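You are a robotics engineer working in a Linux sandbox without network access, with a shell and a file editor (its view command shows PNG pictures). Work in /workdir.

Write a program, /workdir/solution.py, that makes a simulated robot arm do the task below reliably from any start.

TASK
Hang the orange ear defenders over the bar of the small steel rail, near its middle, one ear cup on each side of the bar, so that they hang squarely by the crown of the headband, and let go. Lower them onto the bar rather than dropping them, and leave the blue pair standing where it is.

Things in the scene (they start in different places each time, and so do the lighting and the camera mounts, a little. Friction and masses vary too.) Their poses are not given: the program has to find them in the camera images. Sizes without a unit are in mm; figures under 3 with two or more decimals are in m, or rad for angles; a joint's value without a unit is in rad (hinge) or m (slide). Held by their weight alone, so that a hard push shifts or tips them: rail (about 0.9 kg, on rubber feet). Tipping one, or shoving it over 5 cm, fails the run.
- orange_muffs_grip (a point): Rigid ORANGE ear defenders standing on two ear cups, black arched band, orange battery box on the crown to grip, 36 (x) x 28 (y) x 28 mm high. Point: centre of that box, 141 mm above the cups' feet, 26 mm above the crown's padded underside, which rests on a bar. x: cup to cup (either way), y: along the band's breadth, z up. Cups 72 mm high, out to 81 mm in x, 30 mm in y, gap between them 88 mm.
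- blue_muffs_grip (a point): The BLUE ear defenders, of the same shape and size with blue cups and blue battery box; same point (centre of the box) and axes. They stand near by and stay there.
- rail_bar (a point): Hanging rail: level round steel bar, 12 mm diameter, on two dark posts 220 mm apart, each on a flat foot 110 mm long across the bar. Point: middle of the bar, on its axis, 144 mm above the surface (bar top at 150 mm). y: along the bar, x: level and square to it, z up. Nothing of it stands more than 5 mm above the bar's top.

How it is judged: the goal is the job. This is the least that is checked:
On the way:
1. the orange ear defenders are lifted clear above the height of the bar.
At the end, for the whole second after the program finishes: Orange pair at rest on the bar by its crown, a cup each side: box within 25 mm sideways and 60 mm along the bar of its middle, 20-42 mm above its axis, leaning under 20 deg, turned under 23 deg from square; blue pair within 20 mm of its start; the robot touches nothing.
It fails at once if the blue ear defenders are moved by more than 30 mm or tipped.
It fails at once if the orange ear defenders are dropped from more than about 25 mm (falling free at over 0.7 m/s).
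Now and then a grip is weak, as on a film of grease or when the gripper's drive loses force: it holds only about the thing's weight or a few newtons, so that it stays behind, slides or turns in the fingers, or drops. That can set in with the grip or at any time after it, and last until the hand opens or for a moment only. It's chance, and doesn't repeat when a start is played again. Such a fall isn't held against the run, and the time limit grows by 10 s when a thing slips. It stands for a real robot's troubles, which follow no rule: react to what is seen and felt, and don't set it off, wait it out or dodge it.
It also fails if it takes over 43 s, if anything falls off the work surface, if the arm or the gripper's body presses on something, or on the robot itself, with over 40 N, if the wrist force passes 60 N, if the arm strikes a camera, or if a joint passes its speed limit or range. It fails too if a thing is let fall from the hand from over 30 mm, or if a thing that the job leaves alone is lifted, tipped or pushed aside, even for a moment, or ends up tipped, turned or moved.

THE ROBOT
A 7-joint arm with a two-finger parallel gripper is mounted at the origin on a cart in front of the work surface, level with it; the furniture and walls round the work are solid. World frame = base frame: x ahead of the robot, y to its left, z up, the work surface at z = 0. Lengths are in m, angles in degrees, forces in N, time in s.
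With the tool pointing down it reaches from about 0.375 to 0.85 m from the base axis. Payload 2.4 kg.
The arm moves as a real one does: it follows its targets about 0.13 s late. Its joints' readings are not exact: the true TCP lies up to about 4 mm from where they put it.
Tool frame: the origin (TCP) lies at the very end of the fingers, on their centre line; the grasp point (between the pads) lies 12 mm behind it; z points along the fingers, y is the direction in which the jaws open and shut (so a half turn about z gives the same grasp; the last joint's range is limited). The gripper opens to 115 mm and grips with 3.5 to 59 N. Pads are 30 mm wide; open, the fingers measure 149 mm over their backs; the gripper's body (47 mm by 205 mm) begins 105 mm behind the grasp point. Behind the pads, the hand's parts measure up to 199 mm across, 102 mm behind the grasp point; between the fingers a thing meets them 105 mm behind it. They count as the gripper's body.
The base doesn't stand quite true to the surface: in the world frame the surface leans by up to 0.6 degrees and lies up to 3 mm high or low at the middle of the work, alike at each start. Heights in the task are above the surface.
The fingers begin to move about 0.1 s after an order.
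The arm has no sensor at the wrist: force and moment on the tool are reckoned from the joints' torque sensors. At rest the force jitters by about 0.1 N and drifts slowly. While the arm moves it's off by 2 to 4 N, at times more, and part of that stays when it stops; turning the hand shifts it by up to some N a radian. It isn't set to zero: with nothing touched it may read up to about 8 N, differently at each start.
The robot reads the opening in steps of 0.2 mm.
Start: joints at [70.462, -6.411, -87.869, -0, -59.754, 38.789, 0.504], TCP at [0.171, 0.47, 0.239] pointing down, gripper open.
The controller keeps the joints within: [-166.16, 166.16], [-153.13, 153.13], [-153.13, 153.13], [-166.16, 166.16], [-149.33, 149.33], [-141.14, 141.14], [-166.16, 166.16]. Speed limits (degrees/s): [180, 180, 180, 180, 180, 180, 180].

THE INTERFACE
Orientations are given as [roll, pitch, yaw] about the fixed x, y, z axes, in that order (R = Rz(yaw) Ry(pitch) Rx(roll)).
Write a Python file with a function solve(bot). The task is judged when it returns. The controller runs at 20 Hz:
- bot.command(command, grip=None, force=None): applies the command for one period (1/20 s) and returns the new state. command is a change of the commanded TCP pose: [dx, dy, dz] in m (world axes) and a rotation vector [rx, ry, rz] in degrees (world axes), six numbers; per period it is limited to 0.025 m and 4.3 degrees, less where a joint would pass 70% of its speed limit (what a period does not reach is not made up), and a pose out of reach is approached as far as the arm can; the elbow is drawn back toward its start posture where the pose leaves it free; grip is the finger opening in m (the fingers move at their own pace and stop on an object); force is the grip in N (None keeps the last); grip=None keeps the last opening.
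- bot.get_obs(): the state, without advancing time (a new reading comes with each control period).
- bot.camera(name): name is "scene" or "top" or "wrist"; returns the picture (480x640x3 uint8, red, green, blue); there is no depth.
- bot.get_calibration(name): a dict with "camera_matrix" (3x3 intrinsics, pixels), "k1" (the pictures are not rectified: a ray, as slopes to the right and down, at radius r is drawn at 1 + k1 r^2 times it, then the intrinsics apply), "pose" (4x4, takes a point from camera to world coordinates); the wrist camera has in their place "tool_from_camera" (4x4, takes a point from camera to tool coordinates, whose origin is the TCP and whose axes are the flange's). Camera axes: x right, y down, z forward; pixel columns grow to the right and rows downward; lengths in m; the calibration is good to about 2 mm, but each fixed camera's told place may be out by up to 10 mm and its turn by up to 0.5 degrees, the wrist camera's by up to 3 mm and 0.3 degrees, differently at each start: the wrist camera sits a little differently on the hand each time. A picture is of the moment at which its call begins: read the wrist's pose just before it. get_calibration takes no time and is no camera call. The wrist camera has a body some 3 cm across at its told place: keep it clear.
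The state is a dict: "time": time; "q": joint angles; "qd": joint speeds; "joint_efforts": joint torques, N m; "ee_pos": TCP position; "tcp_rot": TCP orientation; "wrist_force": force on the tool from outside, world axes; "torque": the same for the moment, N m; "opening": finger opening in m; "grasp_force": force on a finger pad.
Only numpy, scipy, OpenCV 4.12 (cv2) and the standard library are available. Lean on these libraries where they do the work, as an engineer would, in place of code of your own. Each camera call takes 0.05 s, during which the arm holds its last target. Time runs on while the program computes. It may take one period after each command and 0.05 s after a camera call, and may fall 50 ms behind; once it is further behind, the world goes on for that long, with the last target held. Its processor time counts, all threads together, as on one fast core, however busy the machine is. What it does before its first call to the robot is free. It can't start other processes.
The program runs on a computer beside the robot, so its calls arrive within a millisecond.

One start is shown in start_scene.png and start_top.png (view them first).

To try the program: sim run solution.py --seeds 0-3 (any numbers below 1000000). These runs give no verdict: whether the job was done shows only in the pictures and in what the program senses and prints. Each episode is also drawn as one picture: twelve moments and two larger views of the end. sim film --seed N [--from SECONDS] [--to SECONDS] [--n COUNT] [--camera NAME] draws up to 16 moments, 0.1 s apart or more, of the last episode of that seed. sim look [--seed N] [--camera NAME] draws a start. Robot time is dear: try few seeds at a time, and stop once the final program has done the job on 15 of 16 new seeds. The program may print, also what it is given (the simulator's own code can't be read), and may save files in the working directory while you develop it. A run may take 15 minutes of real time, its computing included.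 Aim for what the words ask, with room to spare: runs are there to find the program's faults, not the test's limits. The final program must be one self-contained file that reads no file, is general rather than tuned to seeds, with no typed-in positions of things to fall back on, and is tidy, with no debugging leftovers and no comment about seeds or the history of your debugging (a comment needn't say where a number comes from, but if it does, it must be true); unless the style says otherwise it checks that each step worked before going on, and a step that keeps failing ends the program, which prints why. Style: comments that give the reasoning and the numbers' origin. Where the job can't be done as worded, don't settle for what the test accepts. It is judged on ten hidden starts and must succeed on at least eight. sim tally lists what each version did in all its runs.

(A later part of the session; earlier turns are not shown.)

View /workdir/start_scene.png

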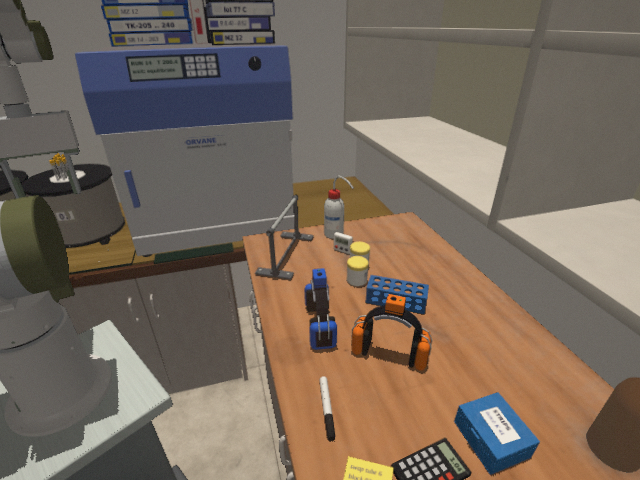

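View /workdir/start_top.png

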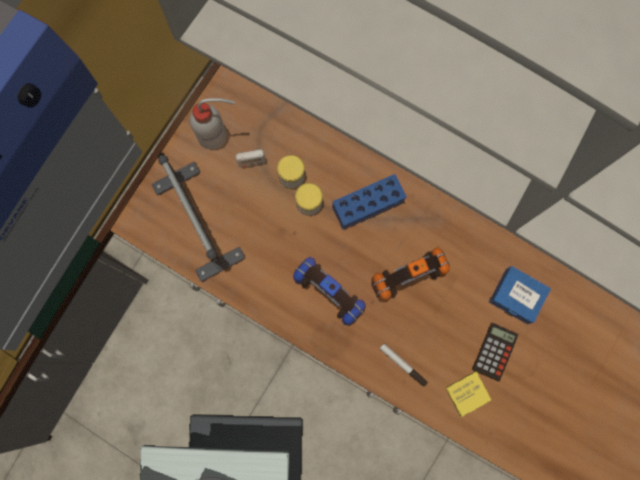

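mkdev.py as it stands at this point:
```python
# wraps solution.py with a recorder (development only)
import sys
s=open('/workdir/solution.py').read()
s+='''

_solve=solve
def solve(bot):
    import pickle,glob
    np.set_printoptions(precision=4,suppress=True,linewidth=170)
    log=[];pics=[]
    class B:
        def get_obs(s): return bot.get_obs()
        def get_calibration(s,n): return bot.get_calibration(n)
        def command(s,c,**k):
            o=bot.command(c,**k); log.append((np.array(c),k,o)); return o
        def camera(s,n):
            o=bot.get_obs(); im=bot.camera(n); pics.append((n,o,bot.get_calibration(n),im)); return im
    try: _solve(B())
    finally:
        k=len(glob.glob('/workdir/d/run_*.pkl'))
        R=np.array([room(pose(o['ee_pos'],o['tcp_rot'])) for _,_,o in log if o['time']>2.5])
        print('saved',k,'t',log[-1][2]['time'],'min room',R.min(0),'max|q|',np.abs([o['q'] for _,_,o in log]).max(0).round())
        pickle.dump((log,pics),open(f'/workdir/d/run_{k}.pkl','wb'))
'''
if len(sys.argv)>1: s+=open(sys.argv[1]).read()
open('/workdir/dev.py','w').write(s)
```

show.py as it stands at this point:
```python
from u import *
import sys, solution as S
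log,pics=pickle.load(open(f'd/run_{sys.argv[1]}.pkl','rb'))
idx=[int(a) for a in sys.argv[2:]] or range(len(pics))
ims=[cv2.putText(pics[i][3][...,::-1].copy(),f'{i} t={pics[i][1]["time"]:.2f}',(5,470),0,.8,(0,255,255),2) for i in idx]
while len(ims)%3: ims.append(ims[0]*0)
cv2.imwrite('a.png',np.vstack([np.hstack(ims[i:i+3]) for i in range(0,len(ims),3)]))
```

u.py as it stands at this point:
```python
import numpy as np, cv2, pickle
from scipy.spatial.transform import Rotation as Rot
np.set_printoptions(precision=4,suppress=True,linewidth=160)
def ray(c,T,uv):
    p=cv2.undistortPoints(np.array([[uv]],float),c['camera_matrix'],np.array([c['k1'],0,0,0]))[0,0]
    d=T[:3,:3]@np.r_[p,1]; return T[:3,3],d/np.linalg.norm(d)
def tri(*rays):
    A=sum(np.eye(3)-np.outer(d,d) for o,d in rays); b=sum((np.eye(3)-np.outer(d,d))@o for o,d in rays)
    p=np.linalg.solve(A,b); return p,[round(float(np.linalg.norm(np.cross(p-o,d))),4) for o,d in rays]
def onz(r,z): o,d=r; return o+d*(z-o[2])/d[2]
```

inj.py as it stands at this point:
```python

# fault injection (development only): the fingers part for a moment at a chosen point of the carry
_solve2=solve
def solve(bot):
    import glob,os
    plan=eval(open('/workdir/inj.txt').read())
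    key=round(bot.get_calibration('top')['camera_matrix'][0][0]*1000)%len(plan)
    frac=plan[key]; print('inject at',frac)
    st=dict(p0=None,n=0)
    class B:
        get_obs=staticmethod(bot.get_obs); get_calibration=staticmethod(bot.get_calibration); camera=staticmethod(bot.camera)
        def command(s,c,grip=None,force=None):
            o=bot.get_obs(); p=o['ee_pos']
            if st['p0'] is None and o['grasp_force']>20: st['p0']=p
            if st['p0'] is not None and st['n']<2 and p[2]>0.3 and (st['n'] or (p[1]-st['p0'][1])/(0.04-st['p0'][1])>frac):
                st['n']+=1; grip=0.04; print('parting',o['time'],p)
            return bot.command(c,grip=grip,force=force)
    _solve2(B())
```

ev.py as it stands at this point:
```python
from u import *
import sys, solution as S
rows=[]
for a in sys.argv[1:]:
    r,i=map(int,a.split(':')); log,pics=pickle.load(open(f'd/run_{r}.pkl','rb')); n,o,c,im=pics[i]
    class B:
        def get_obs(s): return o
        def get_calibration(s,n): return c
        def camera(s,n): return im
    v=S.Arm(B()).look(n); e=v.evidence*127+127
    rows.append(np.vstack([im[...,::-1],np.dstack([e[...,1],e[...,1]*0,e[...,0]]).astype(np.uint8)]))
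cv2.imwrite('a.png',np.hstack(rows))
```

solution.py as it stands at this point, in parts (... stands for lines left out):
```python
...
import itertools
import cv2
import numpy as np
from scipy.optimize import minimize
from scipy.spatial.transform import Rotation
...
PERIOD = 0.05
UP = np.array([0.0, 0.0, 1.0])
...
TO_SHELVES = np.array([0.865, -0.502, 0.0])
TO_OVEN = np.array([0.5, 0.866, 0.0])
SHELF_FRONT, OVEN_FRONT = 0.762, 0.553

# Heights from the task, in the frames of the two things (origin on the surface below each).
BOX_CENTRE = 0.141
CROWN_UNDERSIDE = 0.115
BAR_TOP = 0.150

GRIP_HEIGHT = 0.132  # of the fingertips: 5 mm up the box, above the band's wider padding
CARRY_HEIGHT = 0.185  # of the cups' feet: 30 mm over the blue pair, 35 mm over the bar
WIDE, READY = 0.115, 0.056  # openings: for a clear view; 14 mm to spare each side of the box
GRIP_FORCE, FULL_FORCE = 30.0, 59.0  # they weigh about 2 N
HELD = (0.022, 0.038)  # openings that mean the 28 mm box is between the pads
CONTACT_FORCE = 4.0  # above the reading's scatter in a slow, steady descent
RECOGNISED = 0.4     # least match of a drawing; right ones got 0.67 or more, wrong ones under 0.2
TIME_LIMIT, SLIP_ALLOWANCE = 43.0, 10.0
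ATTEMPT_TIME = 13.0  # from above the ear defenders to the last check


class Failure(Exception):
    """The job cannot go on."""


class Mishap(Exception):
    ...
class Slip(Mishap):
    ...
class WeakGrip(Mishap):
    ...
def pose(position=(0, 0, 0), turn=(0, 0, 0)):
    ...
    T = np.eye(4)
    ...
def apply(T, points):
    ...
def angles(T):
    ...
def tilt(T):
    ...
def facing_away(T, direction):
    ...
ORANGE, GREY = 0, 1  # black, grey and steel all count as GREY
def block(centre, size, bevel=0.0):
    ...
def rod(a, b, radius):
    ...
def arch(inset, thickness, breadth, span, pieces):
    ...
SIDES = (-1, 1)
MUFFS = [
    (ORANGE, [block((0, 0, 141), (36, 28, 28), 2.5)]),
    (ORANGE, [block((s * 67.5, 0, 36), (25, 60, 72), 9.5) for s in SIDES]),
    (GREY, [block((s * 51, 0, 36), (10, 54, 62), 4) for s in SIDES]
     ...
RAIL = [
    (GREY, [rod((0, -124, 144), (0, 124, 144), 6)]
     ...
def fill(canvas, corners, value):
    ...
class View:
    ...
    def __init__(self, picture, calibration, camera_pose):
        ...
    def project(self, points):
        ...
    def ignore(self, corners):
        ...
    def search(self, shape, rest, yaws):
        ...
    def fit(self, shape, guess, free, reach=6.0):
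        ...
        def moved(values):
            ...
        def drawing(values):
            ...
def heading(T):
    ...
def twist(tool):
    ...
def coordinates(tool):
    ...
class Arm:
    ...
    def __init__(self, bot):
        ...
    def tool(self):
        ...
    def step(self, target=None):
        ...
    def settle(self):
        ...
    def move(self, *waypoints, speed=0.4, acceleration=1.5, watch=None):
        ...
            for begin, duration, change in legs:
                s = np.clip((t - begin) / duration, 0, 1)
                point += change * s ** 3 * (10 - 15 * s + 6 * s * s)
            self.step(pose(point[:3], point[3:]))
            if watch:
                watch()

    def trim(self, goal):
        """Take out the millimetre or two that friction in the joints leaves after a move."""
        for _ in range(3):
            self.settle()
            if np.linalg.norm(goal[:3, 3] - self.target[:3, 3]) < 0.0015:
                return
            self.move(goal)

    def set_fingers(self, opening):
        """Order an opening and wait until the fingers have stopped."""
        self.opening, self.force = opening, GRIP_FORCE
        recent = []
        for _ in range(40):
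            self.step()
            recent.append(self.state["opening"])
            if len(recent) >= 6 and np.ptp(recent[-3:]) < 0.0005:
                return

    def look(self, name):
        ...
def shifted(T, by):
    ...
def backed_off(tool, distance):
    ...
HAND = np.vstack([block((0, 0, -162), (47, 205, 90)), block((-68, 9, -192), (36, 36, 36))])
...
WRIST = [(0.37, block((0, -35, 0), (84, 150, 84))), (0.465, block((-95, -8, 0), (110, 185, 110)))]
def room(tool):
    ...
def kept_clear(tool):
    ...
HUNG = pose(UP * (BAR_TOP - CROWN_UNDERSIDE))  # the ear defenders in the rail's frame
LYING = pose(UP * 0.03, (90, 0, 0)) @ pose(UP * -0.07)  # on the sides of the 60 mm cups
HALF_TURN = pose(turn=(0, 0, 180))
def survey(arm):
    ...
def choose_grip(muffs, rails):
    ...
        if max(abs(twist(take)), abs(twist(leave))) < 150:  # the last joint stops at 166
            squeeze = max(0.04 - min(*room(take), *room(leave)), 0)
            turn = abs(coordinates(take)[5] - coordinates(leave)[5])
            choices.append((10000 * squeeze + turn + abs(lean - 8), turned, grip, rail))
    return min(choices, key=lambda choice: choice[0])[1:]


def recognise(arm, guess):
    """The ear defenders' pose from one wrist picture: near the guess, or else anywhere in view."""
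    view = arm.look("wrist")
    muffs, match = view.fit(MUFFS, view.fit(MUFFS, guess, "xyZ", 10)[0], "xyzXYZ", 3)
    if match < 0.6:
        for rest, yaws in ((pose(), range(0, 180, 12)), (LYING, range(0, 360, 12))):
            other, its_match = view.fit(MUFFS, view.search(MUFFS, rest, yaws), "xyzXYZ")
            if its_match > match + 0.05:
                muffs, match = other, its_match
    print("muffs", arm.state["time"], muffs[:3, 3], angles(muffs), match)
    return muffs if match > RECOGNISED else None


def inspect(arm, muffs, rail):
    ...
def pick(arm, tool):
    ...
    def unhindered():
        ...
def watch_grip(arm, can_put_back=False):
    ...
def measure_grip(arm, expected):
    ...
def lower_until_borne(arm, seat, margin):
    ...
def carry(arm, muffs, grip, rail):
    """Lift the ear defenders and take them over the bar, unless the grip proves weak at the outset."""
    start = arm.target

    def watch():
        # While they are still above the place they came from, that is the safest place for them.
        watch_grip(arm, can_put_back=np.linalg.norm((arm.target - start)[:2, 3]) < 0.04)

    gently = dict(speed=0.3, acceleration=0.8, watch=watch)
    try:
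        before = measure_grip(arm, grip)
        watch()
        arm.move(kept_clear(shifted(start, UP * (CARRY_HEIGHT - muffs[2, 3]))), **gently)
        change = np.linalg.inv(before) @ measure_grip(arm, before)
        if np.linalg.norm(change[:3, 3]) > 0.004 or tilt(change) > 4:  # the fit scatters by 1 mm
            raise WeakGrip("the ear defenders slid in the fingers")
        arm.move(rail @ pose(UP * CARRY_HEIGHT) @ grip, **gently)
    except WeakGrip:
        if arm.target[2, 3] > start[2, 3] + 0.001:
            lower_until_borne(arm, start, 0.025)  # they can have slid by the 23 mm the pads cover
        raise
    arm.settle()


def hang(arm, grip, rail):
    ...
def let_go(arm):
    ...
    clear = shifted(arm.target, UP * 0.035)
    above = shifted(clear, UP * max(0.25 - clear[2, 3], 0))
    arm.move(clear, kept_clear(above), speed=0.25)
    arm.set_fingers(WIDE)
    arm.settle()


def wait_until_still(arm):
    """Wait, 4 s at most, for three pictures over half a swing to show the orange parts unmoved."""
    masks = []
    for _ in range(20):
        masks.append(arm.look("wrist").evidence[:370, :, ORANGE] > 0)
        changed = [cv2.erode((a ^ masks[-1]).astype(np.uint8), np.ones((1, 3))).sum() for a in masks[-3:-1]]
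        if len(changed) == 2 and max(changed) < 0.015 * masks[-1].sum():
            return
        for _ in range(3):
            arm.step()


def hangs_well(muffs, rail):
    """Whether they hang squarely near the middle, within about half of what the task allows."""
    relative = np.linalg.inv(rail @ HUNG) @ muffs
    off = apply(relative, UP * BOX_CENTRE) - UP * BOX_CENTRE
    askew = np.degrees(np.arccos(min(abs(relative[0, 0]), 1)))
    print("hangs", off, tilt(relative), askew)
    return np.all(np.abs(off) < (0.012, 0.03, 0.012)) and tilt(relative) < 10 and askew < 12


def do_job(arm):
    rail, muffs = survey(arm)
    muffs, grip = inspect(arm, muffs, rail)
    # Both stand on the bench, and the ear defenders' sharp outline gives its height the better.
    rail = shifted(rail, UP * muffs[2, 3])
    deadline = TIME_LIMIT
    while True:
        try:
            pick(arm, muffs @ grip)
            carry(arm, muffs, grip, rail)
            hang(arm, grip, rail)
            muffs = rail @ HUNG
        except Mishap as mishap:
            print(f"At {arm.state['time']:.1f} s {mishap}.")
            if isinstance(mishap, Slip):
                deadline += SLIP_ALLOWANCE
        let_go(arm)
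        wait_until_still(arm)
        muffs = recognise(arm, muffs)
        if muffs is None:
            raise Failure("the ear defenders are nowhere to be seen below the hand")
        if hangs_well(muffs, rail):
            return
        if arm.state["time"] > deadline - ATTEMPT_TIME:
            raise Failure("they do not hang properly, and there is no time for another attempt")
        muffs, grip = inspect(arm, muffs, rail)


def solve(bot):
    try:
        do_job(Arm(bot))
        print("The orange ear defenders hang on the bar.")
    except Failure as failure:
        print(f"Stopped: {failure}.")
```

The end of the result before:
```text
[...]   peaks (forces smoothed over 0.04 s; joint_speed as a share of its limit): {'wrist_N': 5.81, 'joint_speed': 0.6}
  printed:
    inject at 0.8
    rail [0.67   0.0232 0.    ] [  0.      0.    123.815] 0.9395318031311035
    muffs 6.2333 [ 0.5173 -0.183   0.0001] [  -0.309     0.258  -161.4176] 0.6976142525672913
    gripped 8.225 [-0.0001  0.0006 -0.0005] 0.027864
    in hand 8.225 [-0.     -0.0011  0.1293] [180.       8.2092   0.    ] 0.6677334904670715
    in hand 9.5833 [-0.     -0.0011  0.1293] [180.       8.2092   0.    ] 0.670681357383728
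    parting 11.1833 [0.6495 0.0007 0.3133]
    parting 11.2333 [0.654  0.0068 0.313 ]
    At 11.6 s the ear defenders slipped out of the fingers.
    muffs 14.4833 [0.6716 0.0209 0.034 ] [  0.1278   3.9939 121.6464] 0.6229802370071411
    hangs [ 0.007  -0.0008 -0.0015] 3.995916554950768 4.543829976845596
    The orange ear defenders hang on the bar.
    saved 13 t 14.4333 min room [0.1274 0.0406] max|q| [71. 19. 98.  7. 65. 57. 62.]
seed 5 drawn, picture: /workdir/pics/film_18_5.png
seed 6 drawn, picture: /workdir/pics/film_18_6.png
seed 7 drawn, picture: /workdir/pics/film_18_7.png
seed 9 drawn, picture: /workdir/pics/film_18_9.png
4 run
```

```bash
cd /workdir; sed -i "s/\['camera_matrix'\]\[0\]\[0\]\*1000/['pose'][0][3]*1e6/" inj.py; python3 - <<'E'
s=open('solution.py').read()
s=s.replace('''        if hangs_well(muffs, rail):
''','''        if tilt(muffs) > 30:
            raise Failure("fallen")
        if hangs_well(muffs, rail):
''')
open('solution.py','w').write(s)
E
echo "[-1,0.1,0.35]" > inj.txt; python3 mkdev.py inj.py; sim run dev.py --seeds 20-23 | grep -v "in hand"; python3 show.py 14 -2 -1 0
```

View /workdir/pics/film_18_7.png

```text
seed 20: ran (15.35 s, 1.3 s of it while the program computed)
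  peaks (forces smoothed over 0.04 s; joint_speed as a share of its limit): {'wrist_N': 4.71, 'joint_speed': 0.48}
  printed:
    inject at 0.1
    rail [0.6366 0.0324 0.    ] [  0.       0.     -66.2929] 0.96875
    muffs 6.2083 [ 0.4904 -0.2458  0.0005] [  -0.323    -0.3266 -153.0721] 0.7053807973861694
    gripped 8.1917 [-0.     -0.0005 -0.0002] 0.027864
    parting 10.2417 [ 0.5081 -0.2121  0.3166]
    parting 10.2917 [ 0.5122 -0.2034  0.3165]
    At 10.6 s the ear defenders slipped out of the fingers.
    muffs 13.3417 [ 0.4673 -0.1211  0.0381] [  93.0735   -4.0755 -121.8236] 0.8283449411392212
    Stopped: fallen.
    saved 17 t 13.2917 min room [0.0906 0.1071] max|q| [ 71.  20.  97.   9.  66.  54. 116.]
seed 21: ran (14.81 s, 1.26 s of it while the program computed)
  peaks (forces smoothed over 0.04 s; joint_speed as a share of its limit): {'wrist_N': 4.67, 'joint_speed': 0.39}
  printed:
    inject at 0.35
    rail [0.6672 0.042  0.    ] [  0.      0.    -83.605] 0.943736732006073
    muffs 5.45 [ 0.5107 -0.1766  0.0006] [ -0.0298   0.4712 -78.2937] 0.6934540867805481
    gripped 7.425 [-0.0004 -0.0001 -0.0004] 0.027864
    parting 9.7833 [ 0.5686 -0.0953  0.3164]
    parting 9.8333 [ 0.577  -0.0834  0.3163]
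    At 10.2 s the ear defenders slipped out of the fingers.
    muffs 12.8833 [ 0.511  -0.1777  0.0006] [  0.       0.     -68.2937] 0.0
    Stopped: the ear defenders are nowhere to be seen below the hand.
    saved 16 t 12.8333 min room [0.0782 0.0874] max|q| [ 71.  23.  96.   8.  65.  62. 126.]
seed 22: ran (15.83 s, 1.48 s of it while the program computed)
  peaks (forces smoothed over 0.04 s; joint_speed as a share of its limit): {'wrist_N': 5.07, 'joint_speed': 0.6}
  printed:
    inject at 0.35
    rail [0.6402 0.0199 0.    ] [  0.       0.     118.9952] 0.9358167052268982
    muffs 6.2667 [ 0.4948 -0.1772 -0.0019] [  -0.2185   -0.197  -171.0026] 0.7171079516410828
    gripped 8.2583 [-0.      0.0006 -0.0005] 0.027864
    parting 10.675 [ 0.5534 -0.0942  0.315 ]
    parting 10.725 [ 0.561  -0.0835  0.3148]
    At 11.1 s the ear defenders slipped out of the fingers.
    muffs 13.775 [ 0.5845 -0.0446  0.0275] [ 90.0163   2.4073 112.1059] 0.8723359107971191
    Stopped: fallen.
    saved 18 t 13.725 min room [0.1536 0.0554] max|q| [ 71.  18. 102.   7.  65.  52.  67.]
seed 23: ran (29.76 s, 1.76 s of it while the program computed)
  peaks (forces smoothed over 0.04 s; joint_speed as a share of its limit): {'wrist_N': 5.74, 'joint_speed': 0.27}
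  printed:
    inject at -1
    rail [0.6593 0.0462 0.    ] [ 0.      0.     96.9744] 0.9280850887298584
    muffs 7.1583 [ 0.5171 -0.4277  0.0014] [  0.3168  -0.407  114.2273] 0.6942886710166931
    gripped 9.1 [ 0.0005 -0.0002 -0.0005] 0.027864
    parting 10.25 [ 0.5194 -0.4308  0.3029]
    parting 10.3 [ 0.5194 -0.4308  0.3104]
    At 10.7 s the ear defenders slipped out of the fingers.
    muffs 13.35 [ 0.5323 -0.4722  0.0006] [  0.2389  -0.5229 116.1387] 0.6642114520072937
    hangs [-0.5001  0.188  -0.0358] 0.5749396229833045 19.171233820563373
    muffs 15.0083 [ 0.5328 -0.4731  0.001 ] [  0.3207  -0.3597 116.4033] 0.6993572115898132
    gripped 18.2417 [0.0011 0.0002 0.0022] 0.027864
    contact [-0.9 -1.6 -1.9 -1.9 -1.3 -1.  -0.3  3.2] 0.0024789389185561617 True
    muffs 28.2583 [0.6587 0.0459 0.0378] [ 0.348   0.3535 96.7715] 0.7013137936592102
    hangs [ 0.0007 -0.0003  0.0014] 0.4961044328868839 0.4075963741717376
    The orange ear defenders hang on the bar.
    saved 19 t 28.2083 min room [0.0133 0.0251] max|q| [71. 21. 95. 17. 65. 57. 99.]
seed 20 drawn, picture: /workdir/pics/film_22_20.png
seed 21 drawn, picture: /workdir/pics/film_22_21.png
seed 22 drawn, picture: /workdir/pics/film_22_22.png
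seed 23 drawn, picture: /workdir/pics/film_22_23.png
4 run
```

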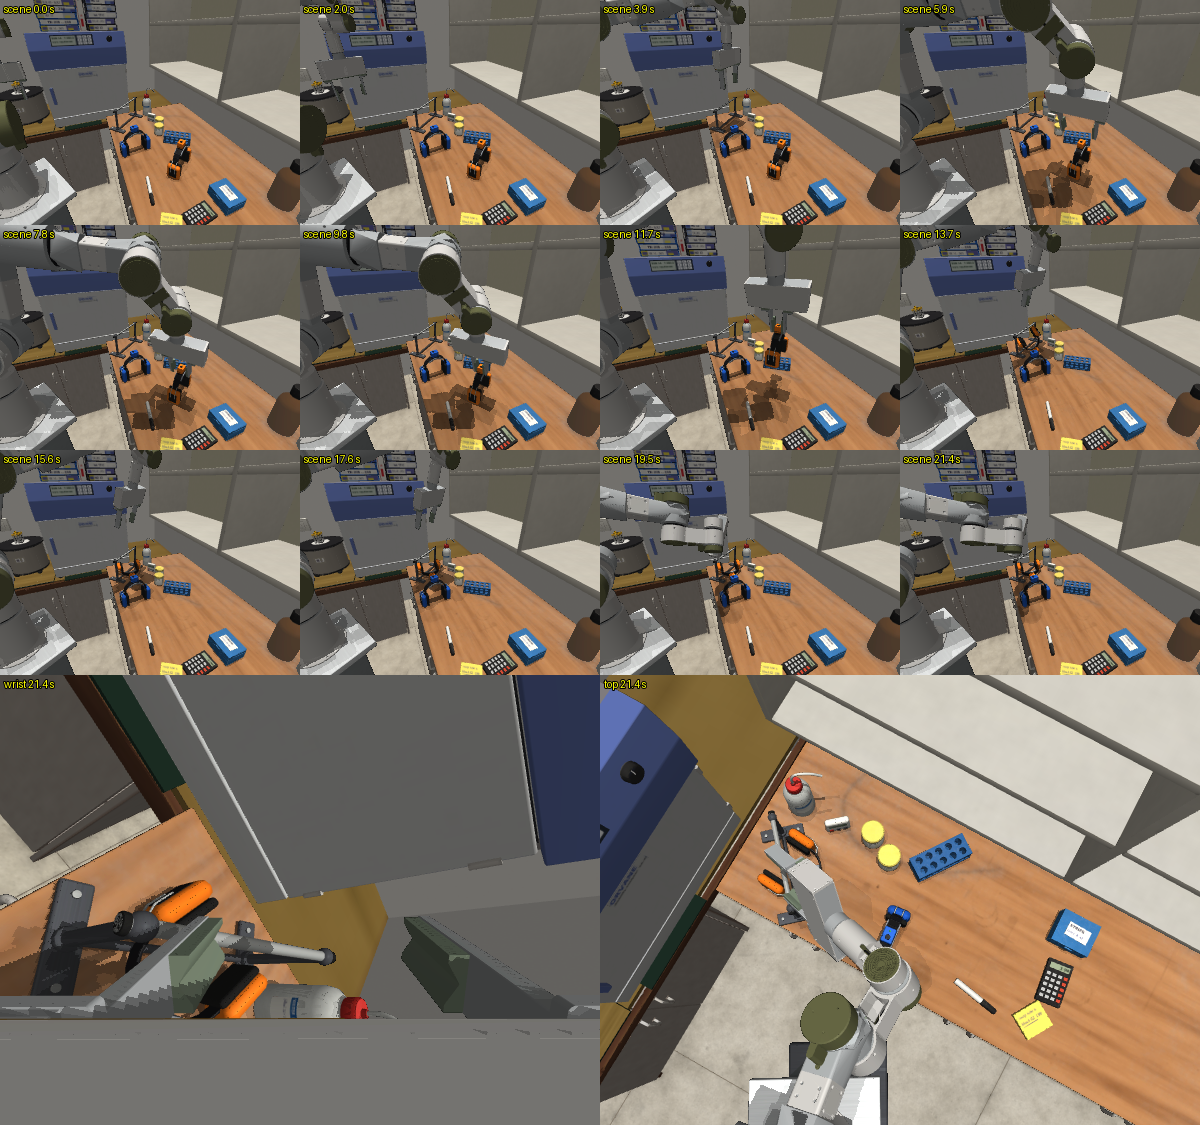

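```bash
cd /workdir; python3 -c "
from u import *
log,pics=pickle.load(open('d/run_14.pkl','rb'))
for c,k,o in log:
  if 7.2<o['time']<9.3: print(round(o['time'],2),(c[:3]*1000).round(1),o['ee_pos'],o['tcp_rot'].round(1),o['qd'].round(1))
"
```

View /workdir/pics/film_22_21.png

```text
7.22 [ 1.8  0.2 -4.9] [ 0.5112 -0.432   0.1655] [ 179.8   20.  -173. ] [ 1.9  2.3 -1.1 -0.3  3.3 -4.7  0.7]
7.28 [ 2.1  0.3 -5.8] [ 0.513  -0.4329  0.1636] [-180.    20.1 -173. ] [ 2.5  4.2 -2.2  0.   4.1 -5.7  0.2]
7.33 [ 2.2  0.3 -6.1] [ 0.5149 -0.4331  0.1598] [-179.9   20.1 -172.9] [ 3.3  6.5 -3.8  0.1  4.5 -6.5 -0. ]
7.38 [ 2.   0.3 -5.6] [ 0.5165 -0.4325  0.154 ] [-180.   20. -173.] [ 3.7  8.3 -4.9  0.   4.7 -6.8 -0. ]
7.42 [ 1.6  0.2 -4.5] [ 0.518  -0.4315  0.1471] [ 179.9   20.  -173. ] [ 3.7  9.  -5.1  0.1  4.7 -6.8 -0. ]
7.47 [ 1.1  0.1 -3. ] [ 0.5193 -0.4304  0.1404] [ 179.8   19.9 -173. ] [ 3.3  8.4 -4.5 -0.   4.4 -6.1  0.1]
7.53 [ 0.5  0.1 -1.4] [ 0.5204 -0.4296  0.1347] [ 179.7   19.8 -173. ] [ 2.6  6.7 -3.2  0.   3.5 -4.9 -0.1]
7.58 [ 0.1  0.  -0.3] [ 0.5214 -0.4292  0.1308] [ 179.6   19.7 -173.1] [ 1.7  4.3 -1.7 -0.   2.4 -3.4 -0. ]
7.62 [ 0.  0. -0.] [ 0.5221 -0.4292  0.1289] [ 179.6   19.7 -173.1] [ 0.8  1.9 -0.4 -0.1  1.3 -2.  -0. ]
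7.67 [0. 0. 0.] [ 0.5227 -0.4297  0.1287] [ 179.7   19.8 -173. ] [ 0.3  0.1  0.5  0.   0.8 -1.3 -0. ]
7.72 [0. 0. 0.] [ 0.5233 -0.4304  0.1293] [ 179.8   19.8 -173. ] [-0.  -0.5  0.5 -0.   0.4 -0.8  0. ]
7.78 [0. 0. 0.] [ 0.5236 -0.4308  0.1296] [ 179.9   19.9 -173. ] [-0.1  0.2 -0.1 -0.1  0.  -0.7 -0. ]
7.83 [0. 0. 0.] [ 0.5234 -0.4306  0.1292] [ 179.9   19.9 -173. ] [-0.   0.4 -0.6 -0.  -0.4  0.2 -0.2]
7.88 [0. 0. 0.] [ 0.5232 -0.4304  0.1289] [ 179.8   19.8 -173. ] [ 0.  -0.   0.   0.   0.1 -0.1 -0.2]
7.92 [0.1 0.  0.2] [ 0.5234 -0.4306  0.1292] [ 179.9   19.9 -173. ] [-0.  -0.3  0.4 -0.   0.  -0.6 -0.1]
7.97 [0.6 0.1 1. ] [ 0.5237 -0.431   0.1295] [ 179.9   19.9 -173. ] [-0.   0.1  0.1 -0.   0.1 -0.6 -0.2]
8.03 [0.6 0.1 1. ] [ 0.5237 -0.431   0.1293] [ 179.9   19.9 -173. ] [-0.   0.2 -0.4  0.  -0.4 -0.  -0.2]
8.07 [0.1 0.  0.2] [ 0.5236 -0.4307  0.1291] [ 179.9   19.9 -173. ] [ 0.3  0.1 -0.1  0.8 -0.  -0.2 -0.2]
8.12 [0. 0. 0.] [ 0.5243 -0.4305  0.1294] [ 179.9   19.9 -172.9] [ 0.6 -0.2  0.3  0.9  0.2 -0.6 -0.2]
8.18 [0. 0. 0.] [ 0.5249 -0.4304  0.1297] [ 180.    20.  -172.9] [ 0.3 -0.   0.1  0.5  0.  -0.4 -0.1]
8.22 [0. 0. 0.] [ 0.525  -0.4303  0.1297] [ 180.    20.  -172.9] [-0.   0.2 -0.2  0.1 -0.2 -0.3 -0. ]
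8.28 [0. 0. 0.] [ 0.5248 -0.43    0.1294] [ 179.9   20.  -172.9] [-0.1  0.1 -0.1  0.1 -1.1  0.1 -0. ]
8.32 [0. 0. 0.] [ 0.5246 -0.4296  0.1293] [ 179.9   20.  -172.9] [ 0.1 -0.1  0.2  0.2 -0.8 -0.1 -0. ]
8.38 [0. 0. 0.] [ 0.5247 -0.4295  0.1294] [ 179.9   20.  -172.9] [ 0.  -0.1  0.1  0.2 -0.5 -0.4 -0.1]
8.43 [-0.  -0.1  0.2] [ 0.5246 -0.4294  0.1294] [ 179.9   20.  -172.9] [-0.1 -0.3 -0.1 -0.1 -0.7 -0.1  0. ]
8.47 [-0.  -0.2  0.7] [ 0.5245 -0.4292  0.1296] [ 179.8   20.  -172.9] [ 0.  -0.6 -0.   0.1 -0.6 -0.1  0. ]
8.53 [-0.  -0.2  0.7] [ 0.5245 -0.4291  0.13  ] [ 179.9   20.  -172.9] [ 0.  -1.   0.1  0.1 -0.5 -0.2  0. ]
8.57 [-0.  -0.1  0.2] [ 0.5246 -0.4291  0.1307] [ 179.9   20.  -172.9] [-0.1 -1.1  0.6 -0.  -0.8  0.1  0. ]
8.62 [0. 0. 0.] [ 0.5248 -0.4294  0.1318] [ 180.    20.1 -172.8] [-0.  -1.2  1.1  0.1 -0.2 -0.1  0. ]
8.68 [0. 0. 0.] [ 0.5252 -0.4299  0.133 ] [-179.9   20.1 -172.8] [ 0.  -0.9  1.   0.  -0.1 -0.1 -0. ]
8.72 [0. 0. 0.] [ 0.5255 -0.4302  0.1337] [-179.9   20.1 -172.8] [-0.  -0.4  0.4  0.  -0.3 -0.6  0. ]
8.78 [0. 0. 0.] [ 0.5256 -0.4303  0.134 ] [-179.9   20.2 -172.8] [-0.   0.   0.1 -0.  -0.4 -0.1 -0. ]
8.82 [-0.1  0.  -0.3] [ 0.5255 -0.4302  0.1339] [-179.9   20.1 -172.8] [ 0.   0.1 -0.   0.  -0.4  0.   0. ]
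8.88 [-0.4  0.1 -1.1] [ 0.5255 -0.4301  0.1338] [-179.9   20.1 -172.8] [ 0.  -0.   0.1 -0.  -0.3 -0.1  0. ]
8.93 [-0.4  0.1 -1.1] [ 0.5255 -0.4301  0.1339] [-179.9   20.1 -172.8] [-0.1 -0.1  0.  -0.  -0.1 -0.3  0. ]
8.97 [-0.1  0.  -0.3] [ 0.5255 -0.4302  0.1339] [-179.9   20.2 -172.8] [-0.   0.  -0.   0.   0.  -0.3 -0. ]
9.03 [0. 0. 0.] [ 0.5256 -0.4302  0.1339] [-179.9   20.2 -172.8] [ 0.  -0.  -0.1 -0.  -0.  -0.1 -0. ]
9.07 [0. 0. 0.] [ 0.5256 -0.4302  0.1339] [-179.9   20.2 -172.8] [ 0.   0.  -0.   0.  -0.1 -0.2  0. ]
9.12 [0. 0. 0.] [ 0.5256 -0.4303  0.1339] [-179.9   20.2 -172.8] [-0.  -0.   0.   0.  -0.4 -0.1  0.1]
9.18 [0. 0. 0.] [ 0.5255 -0.4302  0.1339] [-179.9   20.2 -172.8] [ 0.   0.1  0.   0.  -0.2 -0.1  0.1]
9.22 [0. 0. 0.] [ 0.5255 -0.4301  0.1338] [-179.9   20.2 -172.8] [ 0.   0.  -0.1  0.  -0.2 -0.2  0.1]
9.28 [0. 0. 0.] [ 0.5254 -0.4301  0.1338] [-179.9   20.1 -172.8] [ 0.   0.  -0.  -0.6 -0.1 -0.1  0.1]
```

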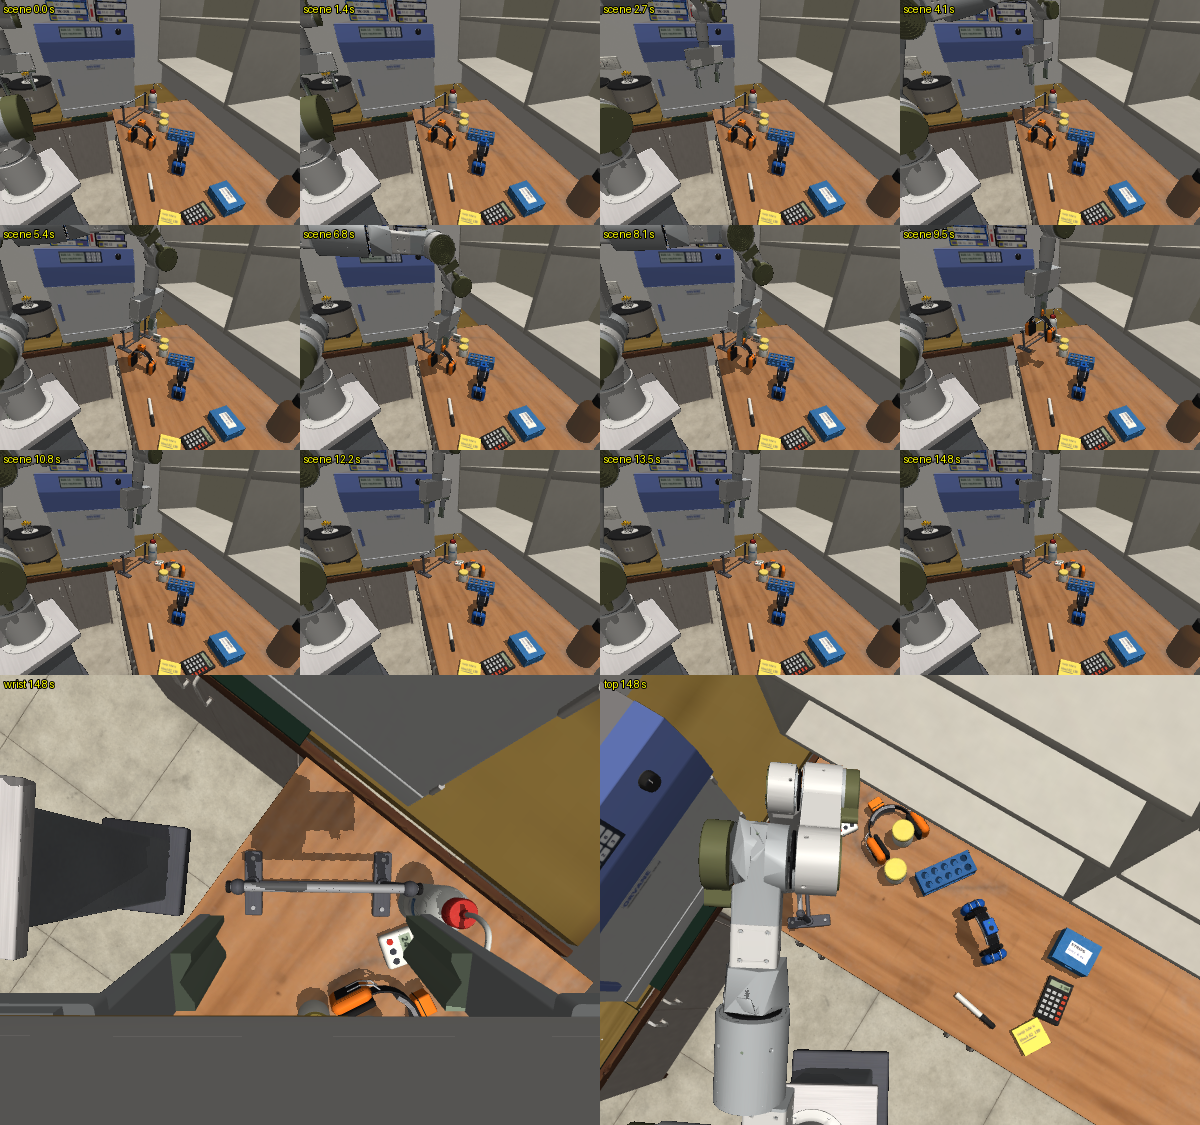

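```bash
cd /workdir; python3 - <<'E'
s=open('solution.py').read()
def rep(a,b):
    global s
    assert a in s,a
    s=s.replace(a,b)
a=s.index('    def trim('); b=s.index('    def set_fingers')
s=s[:a]+'''    def trim(self, goal):
        """Take out what friction in the joints leaves after a move; in height it is 2 mm of play."""
        self.settle()
        for _ in range(2):
            error = goal[:3, 3] - self.target[:3, 3]
            if np.linalg.norm(error[:2]) < 0.0015 and abs(error[2]) < 0.003:
                return
            self.move(shifted(self.target, 0.7 * error))
            self.settle()

'''+s[b:]
rep("CARRY_HEIGHT = 0.185  # of the cups' feet: 30 mm over the blue pair, 35 mm over the bar","CARRY_HEIGHT = 0.18  # of the cups' feet: 25 mm over the blue pair, 30 mm over the bar")
rep("ATTEMPT_TIME = 13.0  # from above the ear defenders to the last check","ATTEMPT_TIME = 15.0  # the longest that an attempt takes, from first look to last check")
a=s.index('def recognise'); b=s.index('def pick')
s=s[:a]+'''def recognise(view, guess):
    """The ear defenders' pose, near the guess or else anywhere in view; None if they are not seen."""
    muffs, match = view.fit(MUFFS, view.fit(MUFFS, guess, "xyZ", 10)[0], "xyzXYZ", 3)
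    if match < 0.6:
        for rest, yaws in ((pose(), range(0, 180, 12)), (LYING, range(0, 360, 12))):
            other, its_match = view.fit(MUFFS, view.search(MUFFS, rest, yaws), "xyzXYZ")
            if its_match > match + 0.05:
                muffs, match = other, its_match
    print("muffs", muffs[:3, 3], angles(muffs), match)
    if match < RECOGNISED:
        return None
    if tilt(muffs) > 35:
        # Standing them up would take the hand low and sideways among things that must not move.
        raise Failure("the ear defenders have fallen over, and cannot be gripped from above")
    return muffs


def levelled(muffs):
    """The pose to grip by. A tilt about the jaw axis leaves the box's sides where they are."""
    roll, _, yaw = angles(muffs)
    roll = np.clip(roll, -15, 15) if abs(roll) > 3 else 0  # under 3 degrees is the fit's scatter
    return pose(apply(muffs, UP * BOX_CENTRE), (roll, 0, yaw)) @ pose(-UP * BOX_CENTRE)


def inspect(arm, muffs, rail):
    """Measure the ear defenders from straight above them, the hand already turned to grip."""
    arm.opening = WIDE
    for _ in range(3):
        muffs, grip, _ = choose_grip(levelled(muffs), [rail])
        arm.move(kept_clear(backed_off(muffs @ grip, 0.09)), speed=0.45)
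        arm.settle()
        seen = recognise(arm.look("wrist"), muffs)
        if seen is None:
            continue
        expected, muffs = muffs, levelled(facing_away(seen, -muffs[:3, 0]))
        # More than 35 mm or 14 degrees from where the hand was sent: go there and look again.
        if np.linalg.norm((muffs - expected)[:3, 3]) < 0.035 and muffs[:3, 0] @ expected[:3, 0] > 0.97:
            if min(room(muffs @ grip)) < 0:
                raise Failure("the ear defenders stand too near the furniture for the hand")
            return muffs, grip
    raise Failure("the ear defenders were not recognised from above")


'''+s[b:]
rep('''    gently = dict(speed=0.3, acceleration=0.8, watch=watch)
''','''    # If they already straddle the bar, they need only be lifted off it.
    height = muffs[2, 3] + 0.02 if hangs_well(muffs, rail) else rail[2, 3] + CARRY_HEIGHT
''')
rep("arm.move(kept_clear(shifted(start, UP * (CARRY_HEIGHT - muffs[2, 3]))), **gently)","arm.move(kept_clear(shifted(start, UP * (height - muffs[2, 3]))), acceleration=0.8, watch=watch)")
rep("        arm.move(rail @ pose(UP * CARRY_HEIGHT) @ grip, **gently)","        # Briskly: a fall on this stretch is the one that topples them.\n        arm.move(rail @ pose(UP * (height - rail[2, 3])) @ grip, speed=0.45, acceleration=1.2, watch=watch)")
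a=s.index('def wait_until_still'); b=s.index('def hangs_well')
s=s[:a]+'''def comes_to_rest(arm, patience):
    """Whether, within `patience`, three pictures 0.2 s apart show the orange parts unmoved."""
    masks, end = [], arm.state["time"] + patience
    while arm.state["time"] < end:
        masks.append(arm.look("wrist").evidence[..., ORANGE] > 0)
        # Eroding removes the flicker of single pixels; 1.5% is a swing of about a quarter degree.
        moved = [cv2.erode((mask ^ masks[-1]).astype(np.uint8), np.ones((1, 3))).sum()
                 for mask in masks[-3:-1]]
        if len(moved) == 2 and max(moved) <= 0.015 * masks[-1].sum():
            return True
        for _ in range(3):
            arm.step()
    return False


'''+s[b:]
a=s.index('    deadline = TIME_LIMIT\n'); b=s.index('def solve')
s=s[:a]+'''    deadline = TIME_LIMIT
    while True:
        lowered = False
        try:
            pick(arm, muffs @ grip)
            carry(arm, muffs, grip, rail)
            hang(arm, grip, rail)
            muffs, lowered = rail @ HUNG, True
        except Mishap as mishap:
            print(f"At {arm.state['time']:.1f} s {mishap}.")
            if isinstance(mishap, Slip):
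                deadline = TIME_LIMIT + SLIP_ALLOWANCE
        let_go(arm)
        at_rest = comes_to_rest(arm, 2.0)
        seen = recognise(arm.look("wrist"), muffs)
        muffs = seen if seen is not None else recognise(arm.look("top"), muffs)
        if muffs is None:
            raise Failure("the ear defenders are nowhere to be seen")
        time_left = deadline - arm.state["time"]
        if time_left > ATTEMPT_TIME and not (lowered and at_rest and hangs_well(muffs, rail)):
            # This includes a pair that fell onto the bar or swings: a new grip puts both right.
            muffs, grip = inspect(arm, muffs, rail)
        elif not hangs_well(muffs, rail):
            raise Failure("they do not hang properly, and there is no time for another attempt")
        elif at_rest or comes_to_rest(arm, time_left - 2):
            return
        else:
            raise Failure("they hang on the bar but are still swinging")


'''+s[b:]
rep('''    print("hangs", off, tilt(relative), askew)\n''','''    print("hangs", off, tilt(relative), askew)\n''')
open('solution.py','w').write(s)
E
python3 -c "
from u import *
import solution as S
for r in (8,11,5):
  log,pics=pickle.load(open(f'd/run_{r}.pkl','rb'))
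  R=[(S.room(S.pose(o['ee_pos'],o['tcp_rot']))[1],o['time'],o['ee_pos'],o['tcp_rot']) for _,_,o in log]
  for x in R[:90:8]: print(r,round(x[0],3),round(x[1],1),x[2],x[3].round())
"
cat > inj.py <<'E'

# fault injection (development only)
_solve2=solve
def solve(bot):
    plan=eval(open('/workdir/inj.txt').read())
    st=dict(p0=None,n=0,weak=False,done=False,top=False)
    class B:
        get_obs=staticmethod(bot.get_obs); get_calibration=staticmethod(bot.get_calibration); camera=staticmethod(bot.camera)
        def command(s,c,grip=None,force=None):
            o=bot.get_obs(); p=o['ee_pos']
            if st['p0'] is None and o['grasp_force']>20: st['p0']=p
            if st['p0'] is not None and not st['done']:
                if plan=='weak':   # the drive gives only 9 N from mid-lift until the hand opens
                    if p[2]>0.22: st['weak']=True
                    if st['weak']:
                        force=9.0
                        if grip>0.03: st['done']=True
                if plan=='overbar':  # the fingers part for a moment above the bar
                    if p[2]>0.3: st['top']=True
                    if st['top'] and (st['n'] or (p[1]>-0.02 and p[2]<0.27)):
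                        st['n']+=1; grip=0.04; st['done']=st['n']>=2
            return bot.command(c,grip=grip,force=force)
    _solve2(B())
E
python3 mkdev.py inj.py; echo "'weak'" > inj.txt; sim run dev.py --seeds 24;  echo "'overbar'" > inj.txt; sim run dev.py --seeds 25
```

```text
8 -0.024 0.5 [0.1687 0.4644 0.23  ] [ 180.   -1. -110.]
8 0.018 0.9 [0.1491 0.4298 0.2367] [ 180.   -0. -110.]
8 0.024 1.3 [0.1515 0.4227 0.2381] [ 180.   -0. -112.]
8 0.025 1.7 [0.1936 0.398  0.2422] [ 180.    0. -123.]
8 0.027 2.1 [0.2745 0.3476 0.2474] [ 180.    0. -146.]
8 0.021 2.5 [0.3841 0.28   0.2559] [-180.    0. -176.]
8 0.018 2.9 [0.4994 0.2097 0.2639] [-180.    1.  152.]
8 0.019 3.3 [0.5944 0.1519 0.2697] [-180.    1.  125.]
8 0.029 3.7 [0.6508 0.1175 0.2728] [-180.    1.  110.]
8 0.031 4.1 [0.6698 0.109  0.2779] [-180.    1.  105.]
8 0.031 4.7 [0.671  0.1089 0.2787] [-180.    1.  105.]
8 0.046 5.1 [0.6677 0.0931 0.2748] [-180.    2.  104.]
11 -0.024 0.5 [0.1686 0.4643 0.2299] [ 180.   -1. -110.]
11 0.018 0.9 [0.1491 0.4298 0.2367] [ 180.   -0. -110.]
11 0.024 1.3 [0.1499 0.4236 0.238 ] [ 180.   -0. -112.]
11 0.025 1.7 [0.1843 0.4034 0.2416] [ 180.    0. -122.]
11 0.025 2.1 [0.2514 0.362  0.2446] [-180.    0. -143.]
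11 0.023 2.5 [0.3448 0.3031 0.2536] [-180.    0. -172.]
11 0.017 2.9 [0.4489 0.2395 0.2615] [-180.    1.  155.]
11 0.019 3.3 [0.5426 0.1823 0.268 ] [-180.    1.  126.]
11 0.032 3.7 [0.6084 0.142  0.2722] [-180.    1.  106.]
11 0.042 4.1 [0.6403 0.1241 0.2758] [-180.    1.   96.]
11 0.043 4.5 [0.6464 0.1224 0.2785] [-180.    1.   95.]
11 0.046 5.0 [0.6452 0.1169 0.2765] [-180.    1.   96.]
5 -0.024 0.5 [0.1686 0.4643 0.2299] [ 180.   -1. -110.]
5 0.018 0.9 [0.1491 0.4298 0.2367] [ 180.   -0. -110.]
5 0.024 1.3 [0.1501 0.4235 0.238 ] [ 180.   -0. -112.]
5 0.025 1.7 [0.1852 0.4025 0.2416] [ 180.    0. -122.]
5 0.026 2.1 [0.254  0.3594 0.2447] [-180.    0. -143.]
5 0.025 2.5 [0.3496 0.2983 0.2537] [-180.    0. -172.]
5 0.019 2.9 [0.4562 0.2322 0.2615] [-180.    1.  155.]
5 0.022 3.3 [0.5521 0.1727 0.2679] [-180.    1.  126.]
5 0.036 3.7 [0.6195 0.1308 0.272 ] [-180.    1.  106.]
5 0.046 4.1 [0.6521 0.1122 0.2757] [-180.    1.   96.]
5 0.047 4.5 [0.6584 0.1104 0.2785] [-180.    1.   95.]
5 0.05 5.0 [0.6575 0.1055 0.277 ] [-180.    1.   96.]
seed 24: ran (28.2 s, 1.1 s of it while the program computed)
  peaks (forces smoothed over 0.04 s; joint_speed as a share of its limit): {'wrist_N': 7.97, 'joint_speed': 0.27}
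  printed:
    rail [0.6428 0.0295 0.    ] [  0.       0.     113.1495] 0.9322023391723633
    muffs [ 0.524  -0.409  -0.0012] [ 0.1124 -0.1226 98.5248] 0.6902804374694824
    gripped 8.5917 [ 0.0001 -0.001  -0.0003] 0.028026000000000002
    hangs [-0.3568  0.2814 -0.035 ] 0.0 14.624680376810371
    in hand 8.5917 [-0.0012  0.0016  0.1295] [180.      12.3077   0.    ] 0.6809711456298828
    contact [ 0.2  0.5  0.  -0.1  1.   2.   3.5  6.7] 0.005169224592663668 True
    At 12.1 s the grip lost its force.
    muffs [ 0.526  -0.4081 -0.0027] [ 0.3018 -0.1684 98.5955] 0.7023308277130127
    muffs [ 0.5261 -0.4087 -0.0019] [ 0.168  -0.2321 98.4818] 0.7234054803848267
    gripped 18.1583 [-0.0003  0.0002 -0.0004] 0.027864
    hangs [-0.3577  0.2793 -0.0358] 0.0 14.667650161864213
    in hand 18.1583 [-0.      0.0017  0.1291] [180.      20.3134   0.    ] 0.6661056876182556
    in hand 19.4083 [-0.      0.0017  0.1291] [180.      20.3134   0.    ] 0.6665865182876587
    in hand 21.6083 [-0.0002  0.0017  0.1289] [180.      20.3737   0.    ] 0.6581556797027588
    contact [1.1 1.4 0.9 1.1 0.8 4.1 4.5 7.9] 0.002260432633276438 True
    muffs [0.6422 0.03   0.0346] [  0.1392  -0.0304 120.7096] 0.7060139775276184
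    hangs [ 0.0007 -0.      0.0008] 0.14251729563856058 7.560180518015163
    hangs [ 0.0007 -0.      0.0008] 0.14251729563856058 7.560180518015163
    The orange ear defenders hang on the bar.
    saved 20 t 26.6167 min room [0.0213 0.0427] max|q| [71. 18. 96. 20. 65. 49. 86.]
seed 24 drawn, picture: /workdir/pics/film_23_24.png
1 run
seed 25: ran (18.46 s, 0.81 s of it while the program computed)
  peaks (forces smoothed over 0.04 s; joint_speed as a share of its limit): {'wrist_N': 45.37, 'joint_speed': 0.61}
  printed:
    rail [0.6315 0.0109 0.    ] [  0.       0.     107.5209] 0.9416390657424927
    muffs [ 0.4759 -0.4429 -0.    ] [  -0.3741   -0.1615 -177.0173] 0.6824628114700317
    gripped 8.925 [ 0.0009 -0.0006 -0.0002] 0.027864
    hangs [-0.387   0.2848 -0.035 ] 0.0 75.46176330015382
    in hand 8.925 [-0.001   0.0018  0.1289] [180.       8.5259   0.    ] 0.686274528503418
    in hand 10.175 [-0.0011  0.0017  0.1294] [180.      8.446   0.   ] 0.6862413287162781
    in hand 12.8333 [-0.001   0.0019  0.1287] [180.       8.6061   0.    ] 0.6853324174880981
    contact [37.2 38.4 39.7 41.4 43.7] 0.025556368477208602 True
    muffs [0.6354 0.0121 0.0346] [ -0.1087  -0.2496 107.3551] 0.6984789967536926
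    hangs [-0.0007 -0.0038 -0.0003] 0.27227018458688107 0.2997029381850803
    hangs [-0.0007 -0.0038 -0.0003] 0.27227018458688107 0.2997029381850803
    The orange ear defenders hang on the bar.
    saved 21 t 16.9333 min room [0.0635 0.0603] max|q| [71. 19. 97.  9. 66. 51. 80.]
seed 25 drawn, picture: /workdir/pics/film_24_25.png
1 run
```

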